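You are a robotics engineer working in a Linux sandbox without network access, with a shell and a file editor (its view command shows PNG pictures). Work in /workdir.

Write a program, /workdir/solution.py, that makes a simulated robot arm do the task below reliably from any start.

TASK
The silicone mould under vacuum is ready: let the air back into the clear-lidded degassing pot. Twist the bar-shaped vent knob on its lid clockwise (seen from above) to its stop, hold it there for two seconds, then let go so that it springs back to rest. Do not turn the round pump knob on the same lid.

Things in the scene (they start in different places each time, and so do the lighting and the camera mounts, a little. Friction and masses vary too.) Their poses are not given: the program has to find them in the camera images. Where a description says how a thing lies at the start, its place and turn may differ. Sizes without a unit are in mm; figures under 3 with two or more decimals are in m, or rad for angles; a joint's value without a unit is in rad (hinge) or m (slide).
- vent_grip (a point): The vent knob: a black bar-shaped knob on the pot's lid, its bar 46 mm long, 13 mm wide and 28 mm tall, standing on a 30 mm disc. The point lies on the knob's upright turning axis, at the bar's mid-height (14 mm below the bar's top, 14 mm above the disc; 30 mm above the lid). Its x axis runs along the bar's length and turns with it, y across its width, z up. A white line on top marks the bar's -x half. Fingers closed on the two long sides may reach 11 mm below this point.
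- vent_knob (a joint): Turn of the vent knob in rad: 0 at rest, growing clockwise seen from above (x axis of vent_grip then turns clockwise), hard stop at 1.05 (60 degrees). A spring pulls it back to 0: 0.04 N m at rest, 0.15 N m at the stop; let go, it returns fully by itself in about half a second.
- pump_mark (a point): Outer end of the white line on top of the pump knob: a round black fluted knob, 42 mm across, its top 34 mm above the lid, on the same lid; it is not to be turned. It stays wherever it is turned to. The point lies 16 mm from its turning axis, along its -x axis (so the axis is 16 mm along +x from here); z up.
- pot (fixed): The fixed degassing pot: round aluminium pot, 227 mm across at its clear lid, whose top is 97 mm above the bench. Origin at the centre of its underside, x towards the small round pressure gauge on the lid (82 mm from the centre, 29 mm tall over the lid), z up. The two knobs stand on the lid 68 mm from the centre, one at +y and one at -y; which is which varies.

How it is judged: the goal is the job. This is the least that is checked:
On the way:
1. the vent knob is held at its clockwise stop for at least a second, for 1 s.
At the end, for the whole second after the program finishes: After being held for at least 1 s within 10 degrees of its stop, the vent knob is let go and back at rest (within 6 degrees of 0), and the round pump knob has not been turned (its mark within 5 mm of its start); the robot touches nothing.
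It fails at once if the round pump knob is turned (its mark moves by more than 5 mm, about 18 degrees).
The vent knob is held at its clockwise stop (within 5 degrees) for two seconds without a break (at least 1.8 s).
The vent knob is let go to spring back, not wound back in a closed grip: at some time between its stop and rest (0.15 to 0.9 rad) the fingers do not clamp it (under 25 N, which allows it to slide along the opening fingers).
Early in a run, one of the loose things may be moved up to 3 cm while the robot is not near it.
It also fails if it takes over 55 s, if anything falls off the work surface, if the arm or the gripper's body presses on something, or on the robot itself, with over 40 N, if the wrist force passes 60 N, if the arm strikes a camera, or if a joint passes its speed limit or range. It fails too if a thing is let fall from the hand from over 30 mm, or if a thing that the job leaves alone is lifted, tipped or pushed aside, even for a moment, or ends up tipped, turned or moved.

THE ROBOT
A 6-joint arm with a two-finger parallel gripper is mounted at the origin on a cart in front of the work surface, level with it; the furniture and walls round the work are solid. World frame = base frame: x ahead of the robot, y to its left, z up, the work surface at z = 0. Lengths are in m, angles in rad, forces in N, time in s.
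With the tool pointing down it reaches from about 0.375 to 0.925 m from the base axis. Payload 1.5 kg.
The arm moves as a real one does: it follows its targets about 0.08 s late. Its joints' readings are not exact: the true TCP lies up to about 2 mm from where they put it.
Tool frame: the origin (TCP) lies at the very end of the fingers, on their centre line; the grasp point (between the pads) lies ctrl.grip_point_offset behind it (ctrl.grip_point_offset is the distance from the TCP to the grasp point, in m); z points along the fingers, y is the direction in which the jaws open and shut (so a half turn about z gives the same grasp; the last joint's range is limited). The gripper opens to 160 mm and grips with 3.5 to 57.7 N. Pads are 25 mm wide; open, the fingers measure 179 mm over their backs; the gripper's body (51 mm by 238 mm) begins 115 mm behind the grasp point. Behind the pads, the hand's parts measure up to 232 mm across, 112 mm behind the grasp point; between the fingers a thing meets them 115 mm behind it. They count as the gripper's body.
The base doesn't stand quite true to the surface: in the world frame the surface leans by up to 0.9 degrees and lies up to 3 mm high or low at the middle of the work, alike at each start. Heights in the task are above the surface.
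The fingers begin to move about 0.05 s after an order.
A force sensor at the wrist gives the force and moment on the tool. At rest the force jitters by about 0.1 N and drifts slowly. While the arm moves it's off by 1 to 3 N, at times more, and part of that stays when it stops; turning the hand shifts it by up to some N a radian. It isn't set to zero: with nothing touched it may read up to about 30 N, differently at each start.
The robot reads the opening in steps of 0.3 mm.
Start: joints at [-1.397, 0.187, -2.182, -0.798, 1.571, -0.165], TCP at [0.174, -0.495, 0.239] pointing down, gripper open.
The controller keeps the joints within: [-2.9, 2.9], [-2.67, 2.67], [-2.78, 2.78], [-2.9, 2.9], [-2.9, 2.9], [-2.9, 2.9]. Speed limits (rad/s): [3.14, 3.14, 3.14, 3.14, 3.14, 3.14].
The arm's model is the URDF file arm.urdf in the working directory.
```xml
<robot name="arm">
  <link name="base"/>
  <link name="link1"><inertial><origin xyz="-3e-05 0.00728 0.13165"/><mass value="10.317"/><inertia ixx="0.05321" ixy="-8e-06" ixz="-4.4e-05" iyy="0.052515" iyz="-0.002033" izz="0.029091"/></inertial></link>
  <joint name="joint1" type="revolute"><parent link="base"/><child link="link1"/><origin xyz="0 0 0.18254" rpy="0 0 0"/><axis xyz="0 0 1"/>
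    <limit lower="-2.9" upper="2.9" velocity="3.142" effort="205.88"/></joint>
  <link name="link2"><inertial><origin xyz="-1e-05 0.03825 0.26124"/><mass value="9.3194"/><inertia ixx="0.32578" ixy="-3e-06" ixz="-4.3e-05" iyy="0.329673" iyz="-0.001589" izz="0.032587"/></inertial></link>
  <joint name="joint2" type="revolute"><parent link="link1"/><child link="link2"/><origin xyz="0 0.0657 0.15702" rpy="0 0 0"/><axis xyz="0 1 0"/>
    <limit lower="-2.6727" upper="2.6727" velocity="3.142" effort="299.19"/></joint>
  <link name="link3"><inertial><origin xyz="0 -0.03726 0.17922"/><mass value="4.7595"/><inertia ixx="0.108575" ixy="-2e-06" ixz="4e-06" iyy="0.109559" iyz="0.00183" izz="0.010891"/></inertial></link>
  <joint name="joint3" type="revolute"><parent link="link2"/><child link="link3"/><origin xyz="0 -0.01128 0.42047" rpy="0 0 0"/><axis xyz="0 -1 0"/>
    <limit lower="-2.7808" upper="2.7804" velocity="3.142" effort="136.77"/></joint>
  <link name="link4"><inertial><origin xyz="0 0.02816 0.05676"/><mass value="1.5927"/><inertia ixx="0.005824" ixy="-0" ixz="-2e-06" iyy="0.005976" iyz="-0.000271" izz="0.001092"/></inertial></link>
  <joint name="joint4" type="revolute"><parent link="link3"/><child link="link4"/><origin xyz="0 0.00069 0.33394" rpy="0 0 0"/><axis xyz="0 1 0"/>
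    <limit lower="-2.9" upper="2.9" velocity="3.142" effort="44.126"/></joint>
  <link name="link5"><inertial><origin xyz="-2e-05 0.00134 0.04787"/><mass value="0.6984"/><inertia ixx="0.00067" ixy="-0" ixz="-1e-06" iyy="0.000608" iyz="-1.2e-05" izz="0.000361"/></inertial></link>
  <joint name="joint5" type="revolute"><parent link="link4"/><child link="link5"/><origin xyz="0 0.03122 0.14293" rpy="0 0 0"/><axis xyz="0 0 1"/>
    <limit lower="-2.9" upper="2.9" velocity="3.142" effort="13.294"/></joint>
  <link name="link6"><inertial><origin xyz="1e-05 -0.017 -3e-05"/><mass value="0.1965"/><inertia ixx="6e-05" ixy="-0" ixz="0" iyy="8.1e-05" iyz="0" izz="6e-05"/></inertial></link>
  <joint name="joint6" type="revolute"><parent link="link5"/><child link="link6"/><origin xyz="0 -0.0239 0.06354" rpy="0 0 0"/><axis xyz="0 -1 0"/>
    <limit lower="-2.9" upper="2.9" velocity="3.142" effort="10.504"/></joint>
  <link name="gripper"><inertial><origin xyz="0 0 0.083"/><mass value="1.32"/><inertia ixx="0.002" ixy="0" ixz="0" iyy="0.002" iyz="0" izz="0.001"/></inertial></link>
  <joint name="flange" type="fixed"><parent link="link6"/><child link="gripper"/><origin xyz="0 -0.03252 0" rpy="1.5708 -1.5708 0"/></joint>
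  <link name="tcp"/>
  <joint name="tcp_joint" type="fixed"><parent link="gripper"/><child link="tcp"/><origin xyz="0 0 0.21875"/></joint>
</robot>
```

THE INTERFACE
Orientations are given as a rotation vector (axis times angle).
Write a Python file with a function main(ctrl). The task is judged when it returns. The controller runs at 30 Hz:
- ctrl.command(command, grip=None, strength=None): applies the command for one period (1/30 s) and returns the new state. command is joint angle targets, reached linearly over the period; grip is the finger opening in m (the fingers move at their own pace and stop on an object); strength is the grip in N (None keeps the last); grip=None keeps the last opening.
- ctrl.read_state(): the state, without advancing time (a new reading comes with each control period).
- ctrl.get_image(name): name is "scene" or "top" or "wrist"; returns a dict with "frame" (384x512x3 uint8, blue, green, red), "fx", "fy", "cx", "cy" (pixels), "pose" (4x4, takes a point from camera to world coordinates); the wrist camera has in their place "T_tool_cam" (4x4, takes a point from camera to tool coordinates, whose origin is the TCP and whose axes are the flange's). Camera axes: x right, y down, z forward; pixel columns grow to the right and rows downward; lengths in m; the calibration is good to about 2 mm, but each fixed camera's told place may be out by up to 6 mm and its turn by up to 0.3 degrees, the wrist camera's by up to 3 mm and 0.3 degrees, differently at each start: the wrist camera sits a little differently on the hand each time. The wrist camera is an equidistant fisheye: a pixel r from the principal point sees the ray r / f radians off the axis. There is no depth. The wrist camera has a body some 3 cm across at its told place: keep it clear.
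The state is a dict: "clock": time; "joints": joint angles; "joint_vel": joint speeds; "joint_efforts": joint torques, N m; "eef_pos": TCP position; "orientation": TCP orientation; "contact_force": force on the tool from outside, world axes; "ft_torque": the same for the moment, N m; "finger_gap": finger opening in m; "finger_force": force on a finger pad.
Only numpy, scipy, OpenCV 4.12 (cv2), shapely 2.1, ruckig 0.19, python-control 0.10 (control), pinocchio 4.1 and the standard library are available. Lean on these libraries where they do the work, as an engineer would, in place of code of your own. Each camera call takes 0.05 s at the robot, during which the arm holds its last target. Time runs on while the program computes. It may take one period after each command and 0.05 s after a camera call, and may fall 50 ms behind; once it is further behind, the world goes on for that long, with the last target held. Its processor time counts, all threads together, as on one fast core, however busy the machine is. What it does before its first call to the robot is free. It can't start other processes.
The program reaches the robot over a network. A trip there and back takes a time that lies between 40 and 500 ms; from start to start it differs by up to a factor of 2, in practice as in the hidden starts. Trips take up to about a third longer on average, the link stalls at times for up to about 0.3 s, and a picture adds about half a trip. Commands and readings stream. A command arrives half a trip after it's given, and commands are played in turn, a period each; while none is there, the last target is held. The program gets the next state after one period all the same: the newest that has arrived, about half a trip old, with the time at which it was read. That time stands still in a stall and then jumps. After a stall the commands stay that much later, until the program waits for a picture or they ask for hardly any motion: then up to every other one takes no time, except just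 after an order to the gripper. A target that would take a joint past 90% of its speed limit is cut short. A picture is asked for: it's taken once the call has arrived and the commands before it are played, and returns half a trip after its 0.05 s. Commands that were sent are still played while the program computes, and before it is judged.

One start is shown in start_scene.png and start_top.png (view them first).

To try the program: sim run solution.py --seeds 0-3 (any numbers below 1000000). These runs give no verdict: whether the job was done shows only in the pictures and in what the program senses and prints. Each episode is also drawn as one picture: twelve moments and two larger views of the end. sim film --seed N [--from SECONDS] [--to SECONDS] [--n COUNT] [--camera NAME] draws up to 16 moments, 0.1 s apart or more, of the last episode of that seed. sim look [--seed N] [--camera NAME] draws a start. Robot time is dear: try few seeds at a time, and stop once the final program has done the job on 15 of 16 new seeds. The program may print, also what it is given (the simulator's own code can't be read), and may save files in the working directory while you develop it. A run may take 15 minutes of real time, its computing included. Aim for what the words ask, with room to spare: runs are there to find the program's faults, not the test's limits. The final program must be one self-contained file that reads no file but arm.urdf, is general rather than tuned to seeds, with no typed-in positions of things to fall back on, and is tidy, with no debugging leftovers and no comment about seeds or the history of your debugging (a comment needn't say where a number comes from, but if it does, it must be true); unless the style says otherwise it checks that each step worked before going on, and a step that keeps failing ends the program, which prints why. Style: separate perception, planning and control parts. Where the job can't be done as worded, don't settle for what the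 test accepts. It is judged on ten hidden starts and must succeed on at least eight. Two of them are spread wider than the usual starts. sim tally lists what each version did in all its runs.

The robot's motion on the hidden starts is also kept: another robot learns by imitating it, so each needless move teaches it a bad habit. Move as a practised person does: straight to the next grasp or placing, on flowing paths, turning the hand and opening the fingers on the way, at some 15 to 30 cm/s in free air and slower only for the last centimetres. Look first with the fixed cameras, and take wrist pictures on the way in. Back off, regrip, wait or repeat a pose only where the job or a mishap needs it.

View /workdir/start_scene.png

View /workdir/start_top.png

```bash
cd /workdir; ls -la; cat arm.urdf | head -50; sim --help; sim run --help; sim look --help; sim film --help; nproc
```

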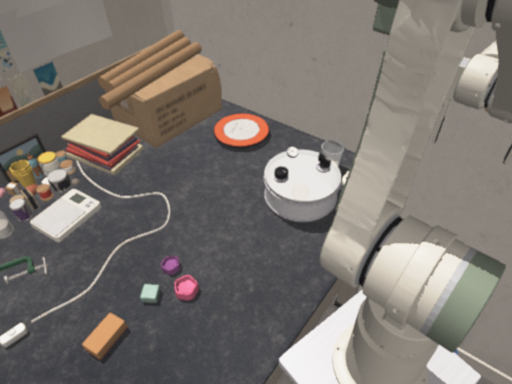

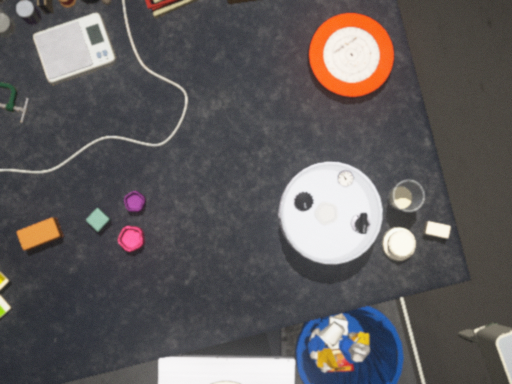

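```text
total 592
drwxr-xr-x  3 agent agent   4096 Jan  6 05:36 .
drwxr-xr-x 23 root  root    4096 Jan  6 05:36 ..
-rw-r--r--  1 agent agent   3054 Jan  1  1970 arm.urdf
drwxr-xr-x  2 agent agent   4096 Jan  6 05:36 pics
-rw-r--r--  1 agent agent 279940 Jan  1  1970 start_scene.png
-rw-r--r--  1 agent agent 307050 Jan  1  1970 start_top.png
<robot name="arm">
  <link name="base"/>
  <link name="link1"><inertial><origin xyz="-3e-05 0.00728 0.13165"/><mass value="10.317"/><inertia ixx="0.05321" ixy="-8e-06" ixz="-4.4e-05" iyy="0.052515" iyz="-0.002033" izz="0.029091"/></inertial></link>
  <joint name="joint1" type="revolute"><parent link="base"/><child link="link1"/><origin xyz="0 0 0.18254" rpy="0 0 0"/><axis xyz="0 0 1"/>
    <limit lower="-2.9" upper="2.9" velocity="3.142" effort="205.88"/></joint>
  <link name="link2"><inertial><origin xyz="-1e-05 0.03825 0.26124"/><mass value="9.3194"/><inertia ixx="0.32578" ixy="-3e-06" ixz="-4.3e-05" iyy="0.329673" iyz="-0.001589" izz="0.032587"/></inertial></link>
  <joint name="joint2" type="revolute"><parent link="link1"/><child link="link2"/><origin xyz="0 0.0657 0.15702" rpy="0 0 0"/><axis xyz="0 1 0"/>
    <limit lower="-2.6727" upper="2.6727" velocity="3.142" effort="299.19"/></joint>
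  <link name="link3"><inertial><origin xyz="0 -0.03726 0.17922"/><mass value="4.7595"/><inertia ixx="0.108575" ixy="-2e-06" ixz="4e-06" iyy="0.109559" iyz="0.00183" izz="0.010891"/></inertial></link>
  <joint name="joint3" type="revolute"><parent link="link2"/><child link="link3"/><origin xyz="0 -0.01128 0.42047" rpy="0 0 0"/><axis xyz="0 -1 0"/>
    <limit lower="-2.7808" upper="2.7804" velocity="3.142" effort="136.77"/></joint>
  <link name="link4"><inertial><origin xyz="0 0.02816 0.05676"/><mass value="1.5927"/><inertia ixx="0.005824" ixy="-0" ixz="-2e-06" iyy="0.005976" iyz="-0.000271" izz="0.001092"/></inertial></link>
  <joint name="joint4" type="revolute"><parent link="link3"/><child link="link4"/><origin xyz="0 0.00069 0.33394" rpy="0 0 0"/><axis xyz="0 1 0"/>
    <limit lower="-2.9" upper="2.9" velocity="3.142" effort="44.126"/></joint>
  <link name="link5"><inertial><origin xyz="-2e-05 0.00134 0.04787"/><mass value="0.6984"/><inertia ixx="0.00067" ixy="-0" ixz="-1e-06" iyy="0.000608" iyz="-1.2e-05" izz="0.000361"/></inertial></link>
  <joint name="joint5" type="revolute"><parent link="link4"/><child link="link5"/><origin xyz="0 0.03122 0.14293" rpy="0 0 0"/><axis xyz="0 0 1"/>
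    <limit lower="-2.9" upper="2.9" velocity="3.142" effort="13.294"/></joint>
  <link name="link6"><inertial><origin xyz="1e-05 -0.017 -3e-05"/><mass value="0.1965"/><inertia ixx="6e-05" ixy="-0" ixz="0" iyy="8.1e-05" iyz="0" izz="6e-05"/></inertial></link>
  <joint name="joint6" type="revolute"><parent link="link5"/><child link="link6"/><origin xyz="0 -0.0239 0.06354" rpy="0 0 0"/><axis xyz="0 -1 0"/>
    <limit lower="-2.9" upper="2.9" velocity="3.142" effort="10.504"/></joint>
  <link name="gripper"><inertial><origin xyz="0 0 0.083"/><mass value="1.32"/><inertia ixx="0.002" ixy="0" ixz="0" iyy="0.002" iyz="0" izz="0.001"/></inertial></link>
  <joint name="flange" type="fixed"><parent link="link6"/><child link="gripper"/><origin xyz="0 -0.03252 0" rpy="1.5708 -1.5708 0"/></joint>
  <link name="tcp"/>
  <joint name="tcp_joint" type="fixed"><parent link="gripper"/><child link="tcp"/><origin xyz="0 0 0.21875"/></joint>
</robot>usage: sim [-h] {run,look,film,tally} ...

positional arguments:
  {run,look,film,tally}

options:
  -h, --help            show this help message and exit
usage: sim run [-h] [--seeds SEEDS] [--film] program

positional arguments:
  program

options:
  -h, --help     show this help message and exit
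  --seeds SEEDS
  --film
usage: sim look [-h] [--seed SEED] [--camera CAMERA]

options:
  -h, --help       show this help message and exit
  --seed SEED
  --camera CAMERA
usage: sim film [-h] [--seed SEED] [--from START] [--to STOP] [--n N]
                [--camera CAMERA]

options:
  -h, --help       show this help message and exit
  --seed SEED
  --from START
  --to STOP
  --n N
  --camera CAMERA
4
```

```bash
cd /workdir; for s in 0 1 2 3 4 5 6 7; do sim look --seed $s --camera top; done; sim look --seed 0 --camera wrist; sim look --seed 1;  ls -la pics
```

```text
picture: /workdir/pics/look_1.png
picture: /workdir/pics/look_2.png
picture: /workdir/pics/look_3.png
picture: /workdir/pics/look_4.png
picture: /workdir/pics/look_5.png
picture: /workdir/pics/look_6.png
picture: /workdir/pics/look_7.png
picture: /workdir/pics/look_8.png
picture: /workdir/pics/look_9.png
picture: /workdir/pics/look_10.png
total 2988
drwxr-xr-x 2 agent agent   4096 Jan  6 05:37 .
drwxr-xr-x 3 agent agent   4096 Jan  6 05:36 ..
-rw-r--r-- 1 agent agent 311695 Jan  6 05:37 look_1.png
-rw-r--r-- 1 agent agent 277279 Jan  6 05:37 look_10.png
-rw-r--r-- 1 agent agent 310730 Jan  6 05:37 look_2.png
-rw-r--r-- 1 agent agent 314401 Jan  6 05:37 look_3.png
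-rw-r--r-- 1 agent agent 312798 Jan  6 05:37 look_4.png
-rw-r--r-- 1 agent agent 313632 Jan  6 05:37 look_5.png
-rw-r--r-- 1 agent agent 314244 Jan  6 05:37 look_6.png
-rw-r--r-- 1 agent agent 308972 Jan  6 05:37 look_7.png
-rw-r--r-- 1 agent agent 311467 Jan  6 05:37 look_8.png
-rw-r--r-- 1 agent agent 254718 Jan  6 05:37 look_9.png
```

```bash
cd /workdir; python3 -c "
import cv2,numpy as np
I=[cv2.imread(f'pics/look_{i}.png') for i in range(1,11)]
print([i.shape for i in I])
I+= [I[0]*0]*2
cv2.imwrite('/tmp/m.png',np.vstack([np.hstack(I[k:k+3]) for k in (0,3,6,9)]))"
```

View /tmp/m.png

```text
[(384, 512, 3), (384, 512, 3), (384, 512, 3), (384, 512, 3), (384, 512, 3), (384, 512, 3), (384, 512, 3), (384, 512, 3), (384, 512, 3), (384, 512, 3)]
```

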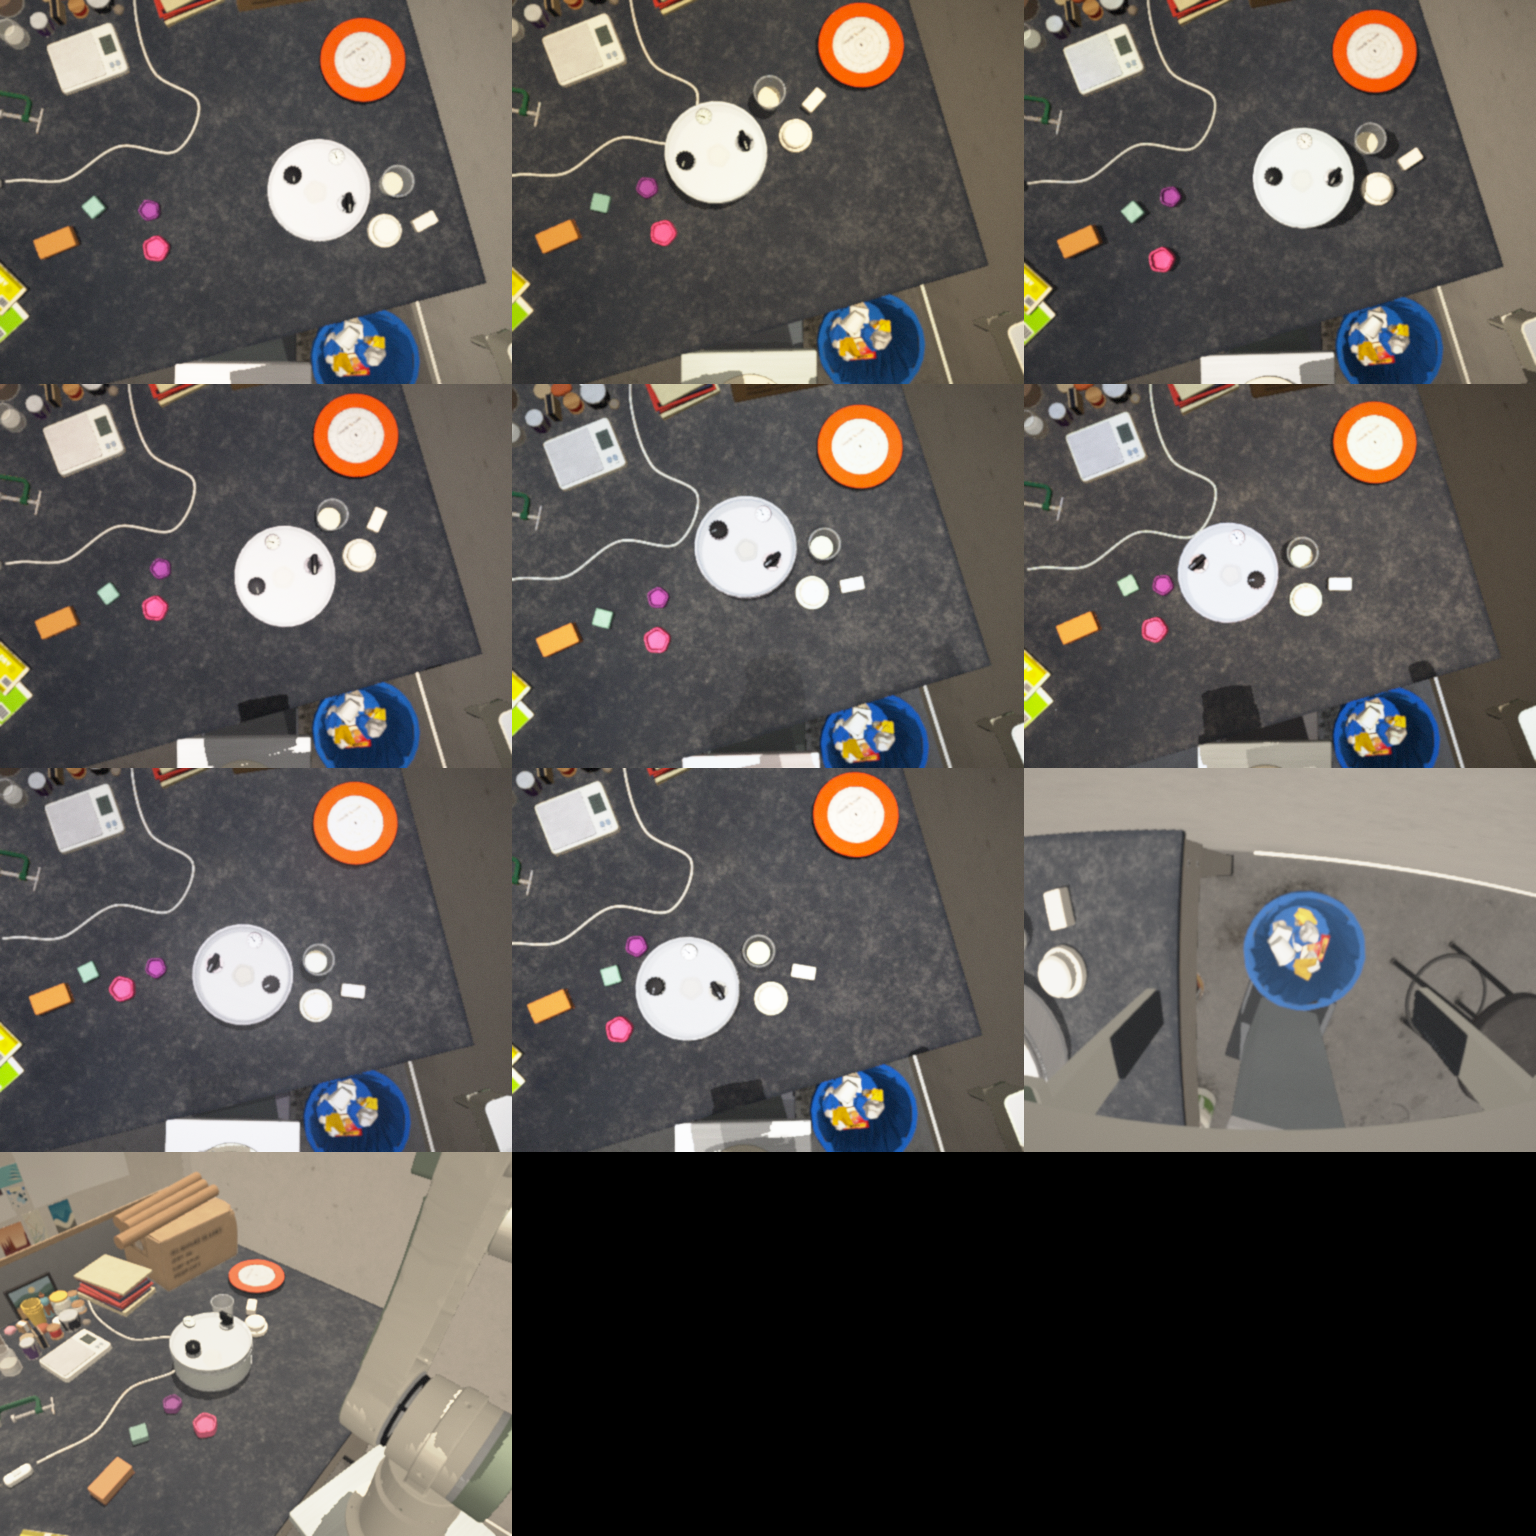

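```bash
cd /workdir; mkdir -p data; cat > probe0.py <<'E'
import pickle, numpy as np, time
def main(ctrl):
    np.set_printoptions(precision=4,suppress=True)
    s=ctrl.read_state(); print(s, ctrl.grip_point_offset, [a for a in dir(ctrl) if a[0]!='_'])
    d={}
    for n in ('top','scene','wrist'):
        d[n]=ctrl.get_image(n); print(n,{k:v for k,v in d[n].items() if k!='frame'}, ctrl.read_state()['clock'])
    for i in range(10): print(ctrl.command(s['joints'])['clock'],end=' ')
    pickle.dump(d,open('data/p0.pkl','wb'))
E
sim run probe0.py --seeds 0
python3 -c "
import cv2,numpy as np
I=[cv2.imread(f'pics/look_{i}.png') for i in range(1,9)]
C=[(319,190),(203,152),(279,178),(285,192),(233,163),(204,188),(243,206),(175,220)]
J=[cv2.resize(i[y-60:y+60,x-60:x+60],None,fx=4,fy=4,interpolation=cv2.INTER_CUBIC) for i,(x,y) in zip(I,C)]
cv2.imwrite('/tmp/m.png',np.vstack([np.hstack(J[k:k+4]) for k in (0,4)]))"
```

View /tmp/m.png

```text
seed 0: ran (3.13 s)
  peaks (forces smoothed over 0.04 s; joint_speed as a share of its limit): {'wrist_N': 1.88, 'joint_speed': 0.03}
  printed:
    {'clock': 0.0, 'joints': array([-1.3971,  0.1871, -2.1898, -0.7919,  1.5709, -0.1652]), 'joint_vel': array([ 0.0003,  0.0001, -0.0017,  0.0002, -0.0012, -0.0002]), 'joint_efforts': array([ -0.5454, -34.0906,  19.8979,  -5.024 ,  -0.0387,   0.0041]), 'eef_pos': array([ 0.1735, -0.4893,  0.2337]), 'orientation': array([-2.556 ,  1.8092,  0.0156]), 'contact_force': array([  4.7768,   9.2572, -15.5106]), 'ft_torque': array([ 0.2986, -0.0172,  0.0825]), 'finger_force': 0.0, 'finger_gap': 0.159929} 0.0115 ['Unreachable', 'command', 'get_image', 'grip_point_offset', 'read_state']
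    top {'fx': 593.7464864822256, 'fy': 593.7464864822256, 'cx': 254.92915051035968, 'cy': 196.89604199384922, 'pose': array([[ 0.0027, -0.9977,  0.0683,  0.4476],
           [-0.9999, -0.0019,  0.0114, -0.0418],
           [-0.0113, -0.0683, -0.9976,  1.413 ],
           [ 0.    ,  0.    ,  0.    ,  1.    ]])} 0.3083
    scene {'fx': 395.6291903097495, 'fy': 395.6291903097495, 'cx': 251.24660213226778, 'cy': 186.81017099153016, 'pose': array([[-0.6194, -0.5386,  0.5711, -0.1071],
           [-0.7843,  0.4557, -0.4209,  0.3925],
           [-0.0336, -0.7087, -0.7047,  0.852 ],
           [ 0.    ,  0.    ,  0.    ,  1.    ]])} 0.7667
    wrist {'fx': 347.59122478502843, 'fy': 347.59122478502843, 'cx': 257.6269366210331, 'cy': 192.06511902420783, 'T_tool_cam': array([[ 0.0003, -0.9679, -0.2515,  0.079 ],
           [ 1.    ,  0.0004, -0.0002, -0.0027],
           [ 0.0003, -0.2515,  0.9679, -0.1997],
           [ 0.    ,  0.    ,  0.    ,  1.    ]])} 1.175
    1.2083 1.2417 1.3333 1.3583 1.3917 1.425 1.4667 1.5 1.5333 1.5417 
seed 0 drawn, picture: /workdir/pics/film_1_0.png
1 run
```

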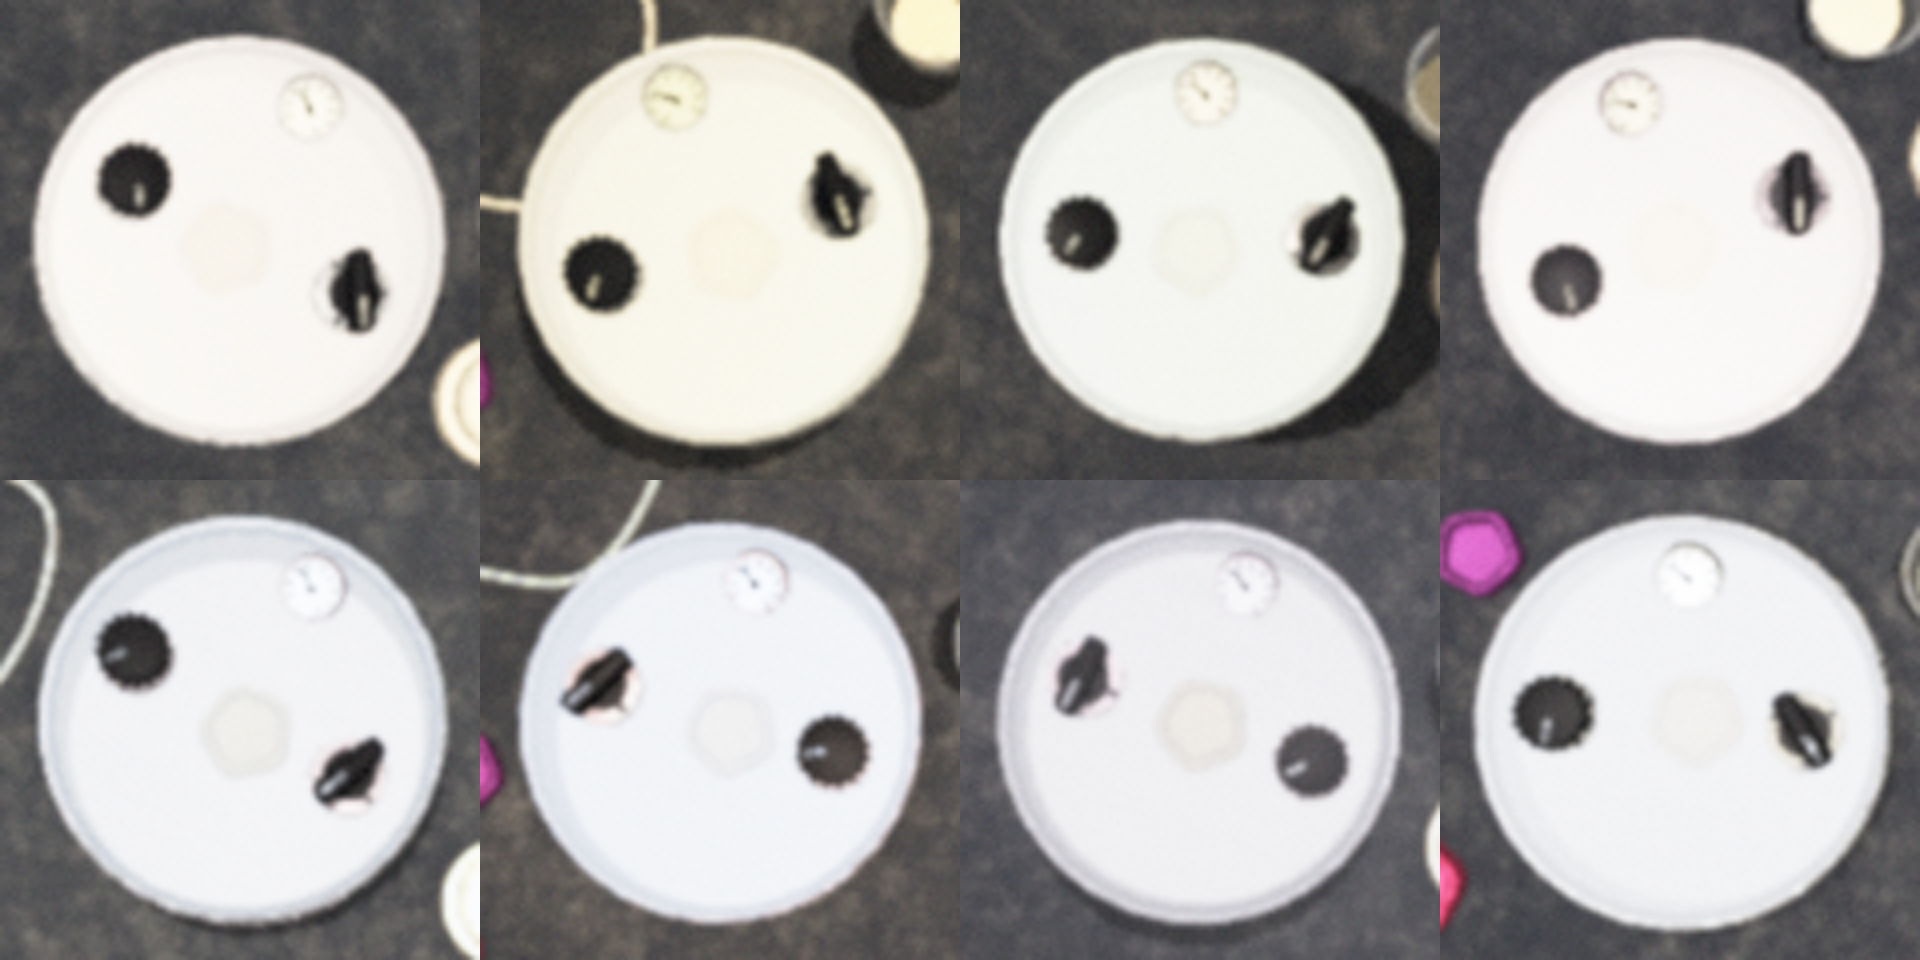

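```bash
cd /workdir; cat > probe1.py <<'E'
import pickle, numpy as np, cv2, pinocchio as pin, time
from scipy.spatial.transform import Rotation as Rot
M=pin.buildModelFromUrdf('arm.urdf'); D=M.createData(); F=M.getFrameId('tcp')
def fk(q):
    pin.framesForwardKinematics(M,D,np.asarray(q,float)); return D.oMf[F].copy()
def down(y): return Rot.from_euler('z',y).as_matrix()@np.diag([1.,-1,-1])
def ik(p,y,q):
    q=q.copy()
    for _ in range(30):
        T=fk(q); e=np.r_[p-T.translation,pin.log3(down(y)@T.rotation.T)]
        if abs(e).max()<1e-6: break
        q+=np.linalg.solve(pin.computeFrameJacobian(M,D,q,F,pin.LOCAL_WORLD_ALIGNED),e)
    return q
def back(im,uv,z):
    r=np.c_[(uv[:,0]-im['cx'])/im['fx'],(uv[:,1]-im['cy'])/im['fy'],np.ones(len(uv))]@im['pose'][:3,:3].T
    o=im['pose'][:3,3]; return (o+r*((z-o[2])/r[:,2:]))[:,:2]
def find(im):
    g=cv2.cvtColor(im['frame'],cv2.COLOR_BGR2GRAY)
    m=(g>150).astype(np.uint8)
    cs,h=cv2.findContours(m,cv2.RETR_CCOMP,cv2.CHAIN_APPROX_NONE)
    big=max(range(len(cs)),key=lambda i:cv2.contourArea(cs[i]))
    hs=sorted([c for c,hh in zip(cs,h[0]) if hh[3]==big],key=cv2.contourArea)[-2:]
    out=[]
    for c in hs:
        P=back(im,c[:,0].astype(float),0.125); w,v=np.linalg.eigh(np.cov(P.T))
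        out.append((w[1]/w[0],P.mean(0),np.arctan2(v[1,1],v[0,1])))
    return max(out,key=lambda o:o[0])
def main(ctrl):
    np.set_printoptions(precision=4,suppress=True)
    d={'top':ctrl.get_image('top'),'w':[],'log':[]}
    _,xy,yaw=find(d['top']); s=ctrl.read_state(); q=s['joints'].copy(); T=fk(q)
    print(T, s['eef_pos'])
    y0=np.arctan2(T.rotation[1,0],T.rotation[0,0]); yaw=(yaw+np.pi/2)%np.pi-np.pi/2
    print(xy,yaw,y0)
    cur=np.r_[T.translation,y0]
    def go(t,n,g):
        nonlocal q,cur
        for i in range(1,n+1):
            u=i/n; u=u**3*(10-15*u+6*u*u); x=cur+(t-cur)*u; q=ik(x[:3],x[3],q)
            d['log'].append((q,ctrl.command(q,grip=g)))
        cur=t
    def shot():
        im=ctrl.get_image('wrist'); d['w'].append((im,ctrl.read_state(),q))
    go(np.r_[xy,0.20,yaw],80,0.06); shot(); go(cur,20,None); shot()
    go(np.r_[xy,0.165,yaw],20,0.06); go(cur,20,None); shot()
    pickle.dump(d,open('data/p1_%d.pkl'%(abs(xy[0])*1e4),'wb'))
E
sim run probe1.py --seeds 0,5 || sim run probe1.py --seeds 4-5
cat > v1.py <<'E'
import pickle,glob,cv2,numpy as np
np.set_printoptions(precision=4,suppress=True,linewidth=200)
R=[]
for f in sorted(glob.glob('data/p1*')):
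    d=pickle.load(open(f,'rb')); R.append(np.hstack([w[0]['frame'] for w in d['w']]))
    print(d['w'][0][0]['T_tool_cam'],[d['w'][0][0][k] for k in ('fx','fy','cx','cy')])
    for im,s,q in d['w']: print(s['clock'],s['joints']-q,s['joint_efforts'],s['eef_pos'],s['finger_gap'],s['contact_force'],s['ft_torque'])
    for q,s in d['log'][::5]: print(s['clock'],s['joints']-q,s['finger_gap'],s['contact_force'],s['ft_torque'])
cv2.imwrite('/tmp/m.png',np.vstack(R))
E
python3 v1.py
```

View /tmp/m.png

```text
seed 0: ran (7.84 s)
  peaks (forces smoothed over 0.04 s; joint_speed as a share of its limit): {'wrist_N': 4.64, 'joint_speed': 0.2}
  printed:
      R =
       0.332425   -0.943127 -0.00231472
      -0.943028   -0.332424   0.0138592
     -0.0138404  -0.0024243   -0.999901
      p =  0.173541 -0.489323  0.233733
     [ 0.1735 -0.4893  0.2337]
    [ 0.5245 -0.2287] -0.021590435946642117 -1.2318886556687556
seed 5: ran (8.09 s)
  peaks (forces smoothed over 0.04 s; joint_speed as a share of its limit): {'wrist_N': 9.16, 'joint_speed': 0.41}
  printed:
      R =
       0.332434   -0.943124 -0.00230586
      -0.943025   -0.332433   0.0138698
     -0.0138474  -0.0024363   -0.999901
      p =  0.173547 -0.489318  0.233729
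     [ 0.1735 -0.4893  0.2337]
    [0.5688 0.1371] -0.8121650426071927 -1.2318789012096203
seed 0 drawn, picture: /workdir/pics/film_3_0.png
seed 5 drawn, picture: /workdir/pics/film_3_5.png
2 run
[[ 0.0003 -0.9679 -0.2515  0.079 ]
 [ 1.      0.0004 -0.0002 -0.0027]
 [ 0.0003 -0.2515  0.9679 -0.1997]
 [ 0.      0.      0.      1.    ]] [347.59122478502843, 347.59122478502843, 257.6269366210331, 192.06511902420783]
3.45 [-0.0006 -0.0003 -0.0004 -0.0001 -0.0002 -0.    ] [  2.4629 -36.0126  20.4876  -4.6535   0.0436  -0.1201] [ 0.5242 -0.229   0.2   ] 0.060016 [  2.3269   8.3001 -15.5827] [ 0.1554 -0.0253  0.0031]
4.5417 [ 0.  0. -0. -0. -0. -0.] [  2.561  -35.633   20.6683  -4.5728   0.14    -0.0845] [ 0.5245 -0.2286  0.2   ] 0.060016 [  2.2291   8.3302 -15.6424] [ 0.16   -0.0314  0.0026]
6.425 [ 0.     -0.0001  0.0002 -0.0004 -0.     -0.    ] [  2.4455 -45.1903  14.7209  -5.0138   0.137    0.0015] [ 0.5247 -0.2288  0.1652] 0.060016 [  2.4858   8.4421 -15.8577] [ 0.1554 -0.034  -0.0032]
0.3417 [-0.0001  0.0017  0.0148  0.0272  0.0001 -0.    ] 0.159929 [  4.7316   9.3068 -15.5229] [ 0.3048 -0.0195  0.0709]
0.4917 [-0.0029  0.0024  0.0163  0.0279  0.0001  0.0016] 0.159929 [  4.748    9.2741 -15.6303] [ 0.2975 -0.0081  0.0808]
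0.6917 [-0.0164  0.0048  0.0161  0.0183  0.0001  0.0092] 0.156519 [  4.6981   6.9595 -13.1096] [ 0.075  -0.0492  0.0768]
0.8333 [-0.0445  0.0095  0.0136  0.0167 -0.0003  0.0244] 0.13128499999999999 [  3.2727   9.4078 -16.4425] [0.3421 0.0889 0.0836]
1.025 [-0.0792  0.0139  0.0331  0.0205 -0.      0.0408] 0.092752 [  4.9662   9.1593 -15.5343] [0.2815 0.0177 0.0803]
1.1583 [-0.1254  0.0152  0.0435  0.0287 -0.0001  0.06  ] 0.066154 [  4.2358   9.0633 -15.6481] [0.2895 0.0383 0.0734]
1.3583 [-0.1567  0.0063  0.0371  0.0309 -0.0001  0.0675] 0.060016 [  3.9072  10.0374 -16.1787] [0.2742 0.0328 0.0821]
1.5333 [-0.1854 -0.0096  0.0213  0.0308 -0.0001  0.0725] 0.060016 [  3.2379   9.5336 -15.9584] [0.2839 0.0433 0.069 ]
1.6583 [-0.2274 -0.0309  0.0003  0.0309 -0.      0.0848] 0.060016 [  3.9774   9.0333 -15.2551] [0.2665 0.0391 0.0607]
1.8333 [-0.2287 -0.055  -0.0311  0.0219  0.      0.0856] 0.060016 [  3.3957   9.3455 -15.5769] [0.2595 0.0332 0.0595]
2.025 [-0.2006 -0.0682 -0.0595  0.0094  0.0001  0.081 ] 0.060016 [  3.8589   9.4096 -16.3288] [0.2606 0.0148 0.0379]
2.15 [-0.1985 -0.0817 -0.0823 -0.0005  0.0002  0.0886] 0.060016 [  2.6832   9.6479 -15.9559] [ 0.219  -0.0177  0.041 ]
2.3667 [-0.1352 -0.0678 -0.0781 -0.0096  0.0026  0.0719] 0.060016 [  6.5421  11.5233 -16.205 ] [ 0.4264 -0.3632  0.0464]
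2.5083 [-0.1252 -0.0682 -0.0832 -0.0155  0.0001  0.0699] 0.060016 [  2.7129   9.3226 -16.3165] [ 0.295  -0.0789  0.0248]
2.6833 [-0.0779 -0.0464 -0.0601 -0.0144  0.0001  0.0485] 0.060016 [  2.9441   8.9496 -16.1921] [ 0.2081 -0.056   0.0054]
2.8417 [-0.0423 -0.0266 -0.0361 -0.0095  0.      0.0283] 0.060016 [  2.8011   8.607  -15.689 ] [ 0.1863 -0.0554  0.0116]
3.4833 [-0.0006 -0.0003 -0.0004 -0.     -0.0002 -0.    ] 0.060016 [  2.266    8.3943 -15.5887] [ 0.1644 -0.0202 -0.003 ]
3.6 [-0.0006 -0.0003 -0.0002 -0.     -0.0002 -0.    ] 0.060016 [  2.166    8.3209 -15.7233] [ 0.1553 -0.0297 -0.0008]
3.7833 [-0.0002 -0.0001 -0.     -0.     -0.0002 -0.    ] 0.060016 [  2.3096   8.1893 -15.6595] [ 0.1574 -0.0359  0.0032]
3.9583 [-0.     -0.     -0.     -0.     -0.0001 -0.    ] 0.060016 [  2.3668   8.2467 -15.6355] [ 0.1558 -0.03    0.0046]
4.5667 [ 0.     -0.0001  0.      0.0001 -0.     -0.    ] 0.060016 [  2.3308   8.2976 -15.6524] [ 0.1533 -0.0268 -0.0016]
4.7583 [ 0.     -0.0122  0.0063  0.0185  0.     -0.    ] 0.060016 [  2.2901   8.2918 -15.7117] [ 0.1516 -0.0223 -0.0051]
4.925 [ 0.     -0.0455  0.0217  0.0672 -0.     -0.    ] 0.060016 [  2.2665   8.3018 -15.5503] [ 0.1644 -0.0348  0.0088]
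5.0833 [ 0.0001 -0.0671  0.0312  0.0942 -0.     -0.    ] 0.060016 [  2.6377   8.1248 -14.6458] [ 0.1452 -0.0516  0.0004]
5.2583 [ 0.     -0.038   0.0157  0.0543 -0.     -0.    ] 0.060016 [  2.5536   7.9313 -15.4916] [ 0.1687 -0.0397  0.001 ]
5.3833 [-0.0001 -0.0111  0.0046  0.02   -0.     -0.    ] 0.060016 [  2.393    8.593  -16.2033] [ 0.1587 -0.0391  0.003 ]
5.6 [ 0.      0.0014  0.0004 -0.0001  0.     -0.    ] 0.060016 [  2.4223   8.3391 -15.1727] [ 0.1562 -0.0422  0.0084]
5.7667 [ 0.      0.0002  0.0003 -0.0005  0.     -0.    ] 0.060016 [  2.6724   8.2993 -15.4405] [ 0.1643 -0.0551 -0.0035]
[[ 0.0003 -0.9679 -0.2515  0.079 ]
 [ 1.      0.0004 -0.0002 -0.0027]
 [ 0.0003 -0.2515  0.9679 -0.1997]
 [ 0.      0.      0.      1.    ]] [347.59122478502843, 347.59122478502843, 257.6269366210331, 192.06511902420783]
3.675 [-0.0004 -0.0008 -0.0012 -0.0002  0.0001  0.    ] [  1.1535 -37.6698  20.6079  -4.6404  -0.1632   0.1332] [0.5684 0.1369 0.2   ] 0.060016 [  1.7513 -11.0301  -2.4109] [-0.7422 -0.0952 -0.1629]
4.8 [ 0.     -0.      0.      0.0001 -0.      0.    ] [  2.7005 -37.4419  20.4786  -4.6449  -0.1723   0.0841] [0.5688 0.1371 0.2   ] 0.060016 [  1.7992 -11.2838  -2.3262] [-0.7591 -0.0853 -0.1572]
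6.6417 [ 0.     -0.      0.0002 -0.0005 -0.      0.    ] [  2.5318 -46.9396  16.2795  -4.9597  -0.1625  -0.0246] [0.569  0.1371 0.1652] 0.060016 [  1.9671 -10.9984  -2.2253] [-0.7496 -0.1035 -0.1673]
0.5083 [-0.0001  0.0017  0.0148  0.0272  0.0001 -0.0001] 0.159929 [  2.2095 -10.7995  -2.2131] [-0.7353 -0.0883 -0.3287]
0.6833 [-0.0037  0.0049  0.0197  0.0288  0.0001 -0.0021] 0.159929 [  2.1876 -10.8182  -2.2612] [-0.7414 -0.0839 -0.3191]
0.8417 [-0.0209  0.0196  0.0407  0.0338  0.0002 -0.0121] 0.159588 [  2.4922 -11.5602  -2.9782] [-0.7761 -0.1042 -0.3358]
1.0167 [-0.0588  0.0471  0.0619  0.0276 -0.0004 -0.0342] 0.13128499999999999 [  0.7505 -10.5522  -2.9592] [-0.7114  0.0053 -0.3297]
1.1667 [-0.1162  0.0827  0.1192  0.0371 -0.0001 -0.0711] 0.10127699999999999 [  1.7371 -11.853   -1.4467] [-0.8196 -0.0547 -0.3332]
1.3417 [-0.1885  0.109   0.1516  0.0438 -0.0002 -0.1233] 0.066154 [  1.3007 -11.397   -2.5314] [-0.7966 -0.0406 -0.3153]
1.5083 [-0.2785  0.113   0.1558  0.0429 -0.0002 -0.1942] 0.060357 [  1.6846 -12.2944  -1.8158] [-0.7856 -0.0376 -0.3125]
1.6833 [-0.3695  0.0759  0.1164  0.0399 -0.0001 -0.2712] 0.060016 [  1.8723 -11.0798  -2.2896] [-0.7819 -0.0637 -0.3094]
1.8333 [-0.4605  0.0046  0.0503  0.0442 -0.0001 -0.3483] 0.060016 [  2.0287 -11.5007  -2.2034] [-0.778  -0.0536 -0.2902]
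1.9833 [-0.5087 -0.0891 -0.042   0.0447  0.     -0.3886] 0.060016 [  1.6737 -11.5826  -1.2163] [-0.7586 -0.0636 -0.2754]
2.1917 [-0.4219 -0.1608 -0.1362  0.0203  0.0001 -0.319 ] 0.060016 [  2.1704 -11.125   -1.7664] [-0.7604 -0.0893 -0.2361]
2.2667 [-0.4565 -0.22   -0.2214 -0.0036  0.0003 -0.3379] 0.060016 [  1.4484 -11.1099  -2.3464] [-0.715  -0.0766 -0.2489]
2.4583 [-0.3206 -0.2041 -0.2436 -0.0407  0.0004 -0.2278] 0.060016 [  1.2913 -11.6227  -1.4799] [-0.713  -0.1097 -0.2161]
2.6333 [-0.2761 -0.2001 -0.2631 -0.0624 -0.0049 -0.1859] 0.060016 [ -1.5041 -15.2913  -1.8171] [-1.1829  0.1887 -0.2234]
2.825 [-0.162  -0.137  -0.1947 -0.0598  0.0004 -0.1057] 0.060016 [  2.7266 -10.9053  -1.8827] [-0.6859 -0.1432 -0.19  ]
2.9833 [-0.0895 -0.0837 -0.1263 -0.0427  0.0004 -0.0576] 0.060016 [  3.0755 -11.1287  -1.6114] [-0.6871 -0.1339 -0.164 ]
3.6833 [-0.0004 -0.0008 -0.0012 -0.0001  0.0001  0.    ] 0.060016 [  1.7977 -11.1137  -2.4027] [-0.7539 -0.0901 -0.1638]
3.9167 [-0.0004 -0.0004 -0.0004 -0.0001  0.0001  0.    ] 0.060016 [  1.8316 -11.3615  -2.3882] [-0.7586 -0.0842 -0.1679]
4.0667 [-0.0004 -0.0001 -0.0002 -0.0001  0.0001  0.    ] 0.060016 [  1.7907 -11.2918  -2.2056] [-0.7668 -0.0792 -0.1599]
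4.25 [-0.0002 -0.     -0.0001 -0.     -0.      0.    ] 0.060016 [  1.8358 -11.1375  -2.2295] [-0.7599 -0.0899 -0.1581]
4.8333 [ 0.     -0.0001  0.      0.0002 -0.      0.    ] 0.060016 [  1.855  -11.3183  -2.2367] [-0.7602 -0.0881 -0.1606]
5.0417 [ 0.     -0.0118  0.0061  0.018  -0.      0.    ] 0.060016 [  1.9121 -11.2519  -2.2752] [-0.7519 -0.0887 -0.1628]
5.1667 [ 0.     -0.044   0.0211  0.0652 -0.      0.    ] 0.060016 [  1.7995 -11.2915  -2.2279] [-0.7597 -0.0894 -0.1636]
5.3667 [ 0.0001 -0.0682  0.0317  0.0984  0.      0.    ] 0.060016 [  1.8786 -11.1157  -1.8678] [-0.7428 -0.0904 -0.1586]
5.5333 [ 0.0001 -0.048   0.0209  0.0672 -0.      0.    ] 0.060016 [  2.1631 -11.0384  -2.3716] [-0.7467 -0.1003 -0.163 ]
5.7083 [-0.0001 -0.0106  0.0043  0.0192 -0.      0.    ] 0.060016 [  2.0278 -11.17    -2.4598] [-0.7549 -0.1001 -0.1725]
5.8583 [-0.      0.0019 -0.0001  0.0015 -0.      0.    ] 0.060016 [  1.776  -11.2717  -2.4648] [-0.7426 -0.093  -0.1627]
6.05 [ 0.      0.0005  0.0001 -0.0004  0.      0.    ] 0.060016 [  2.0754 -11.0036  -2.4047] [-0.7291 -0.1014 -0.1655]
```

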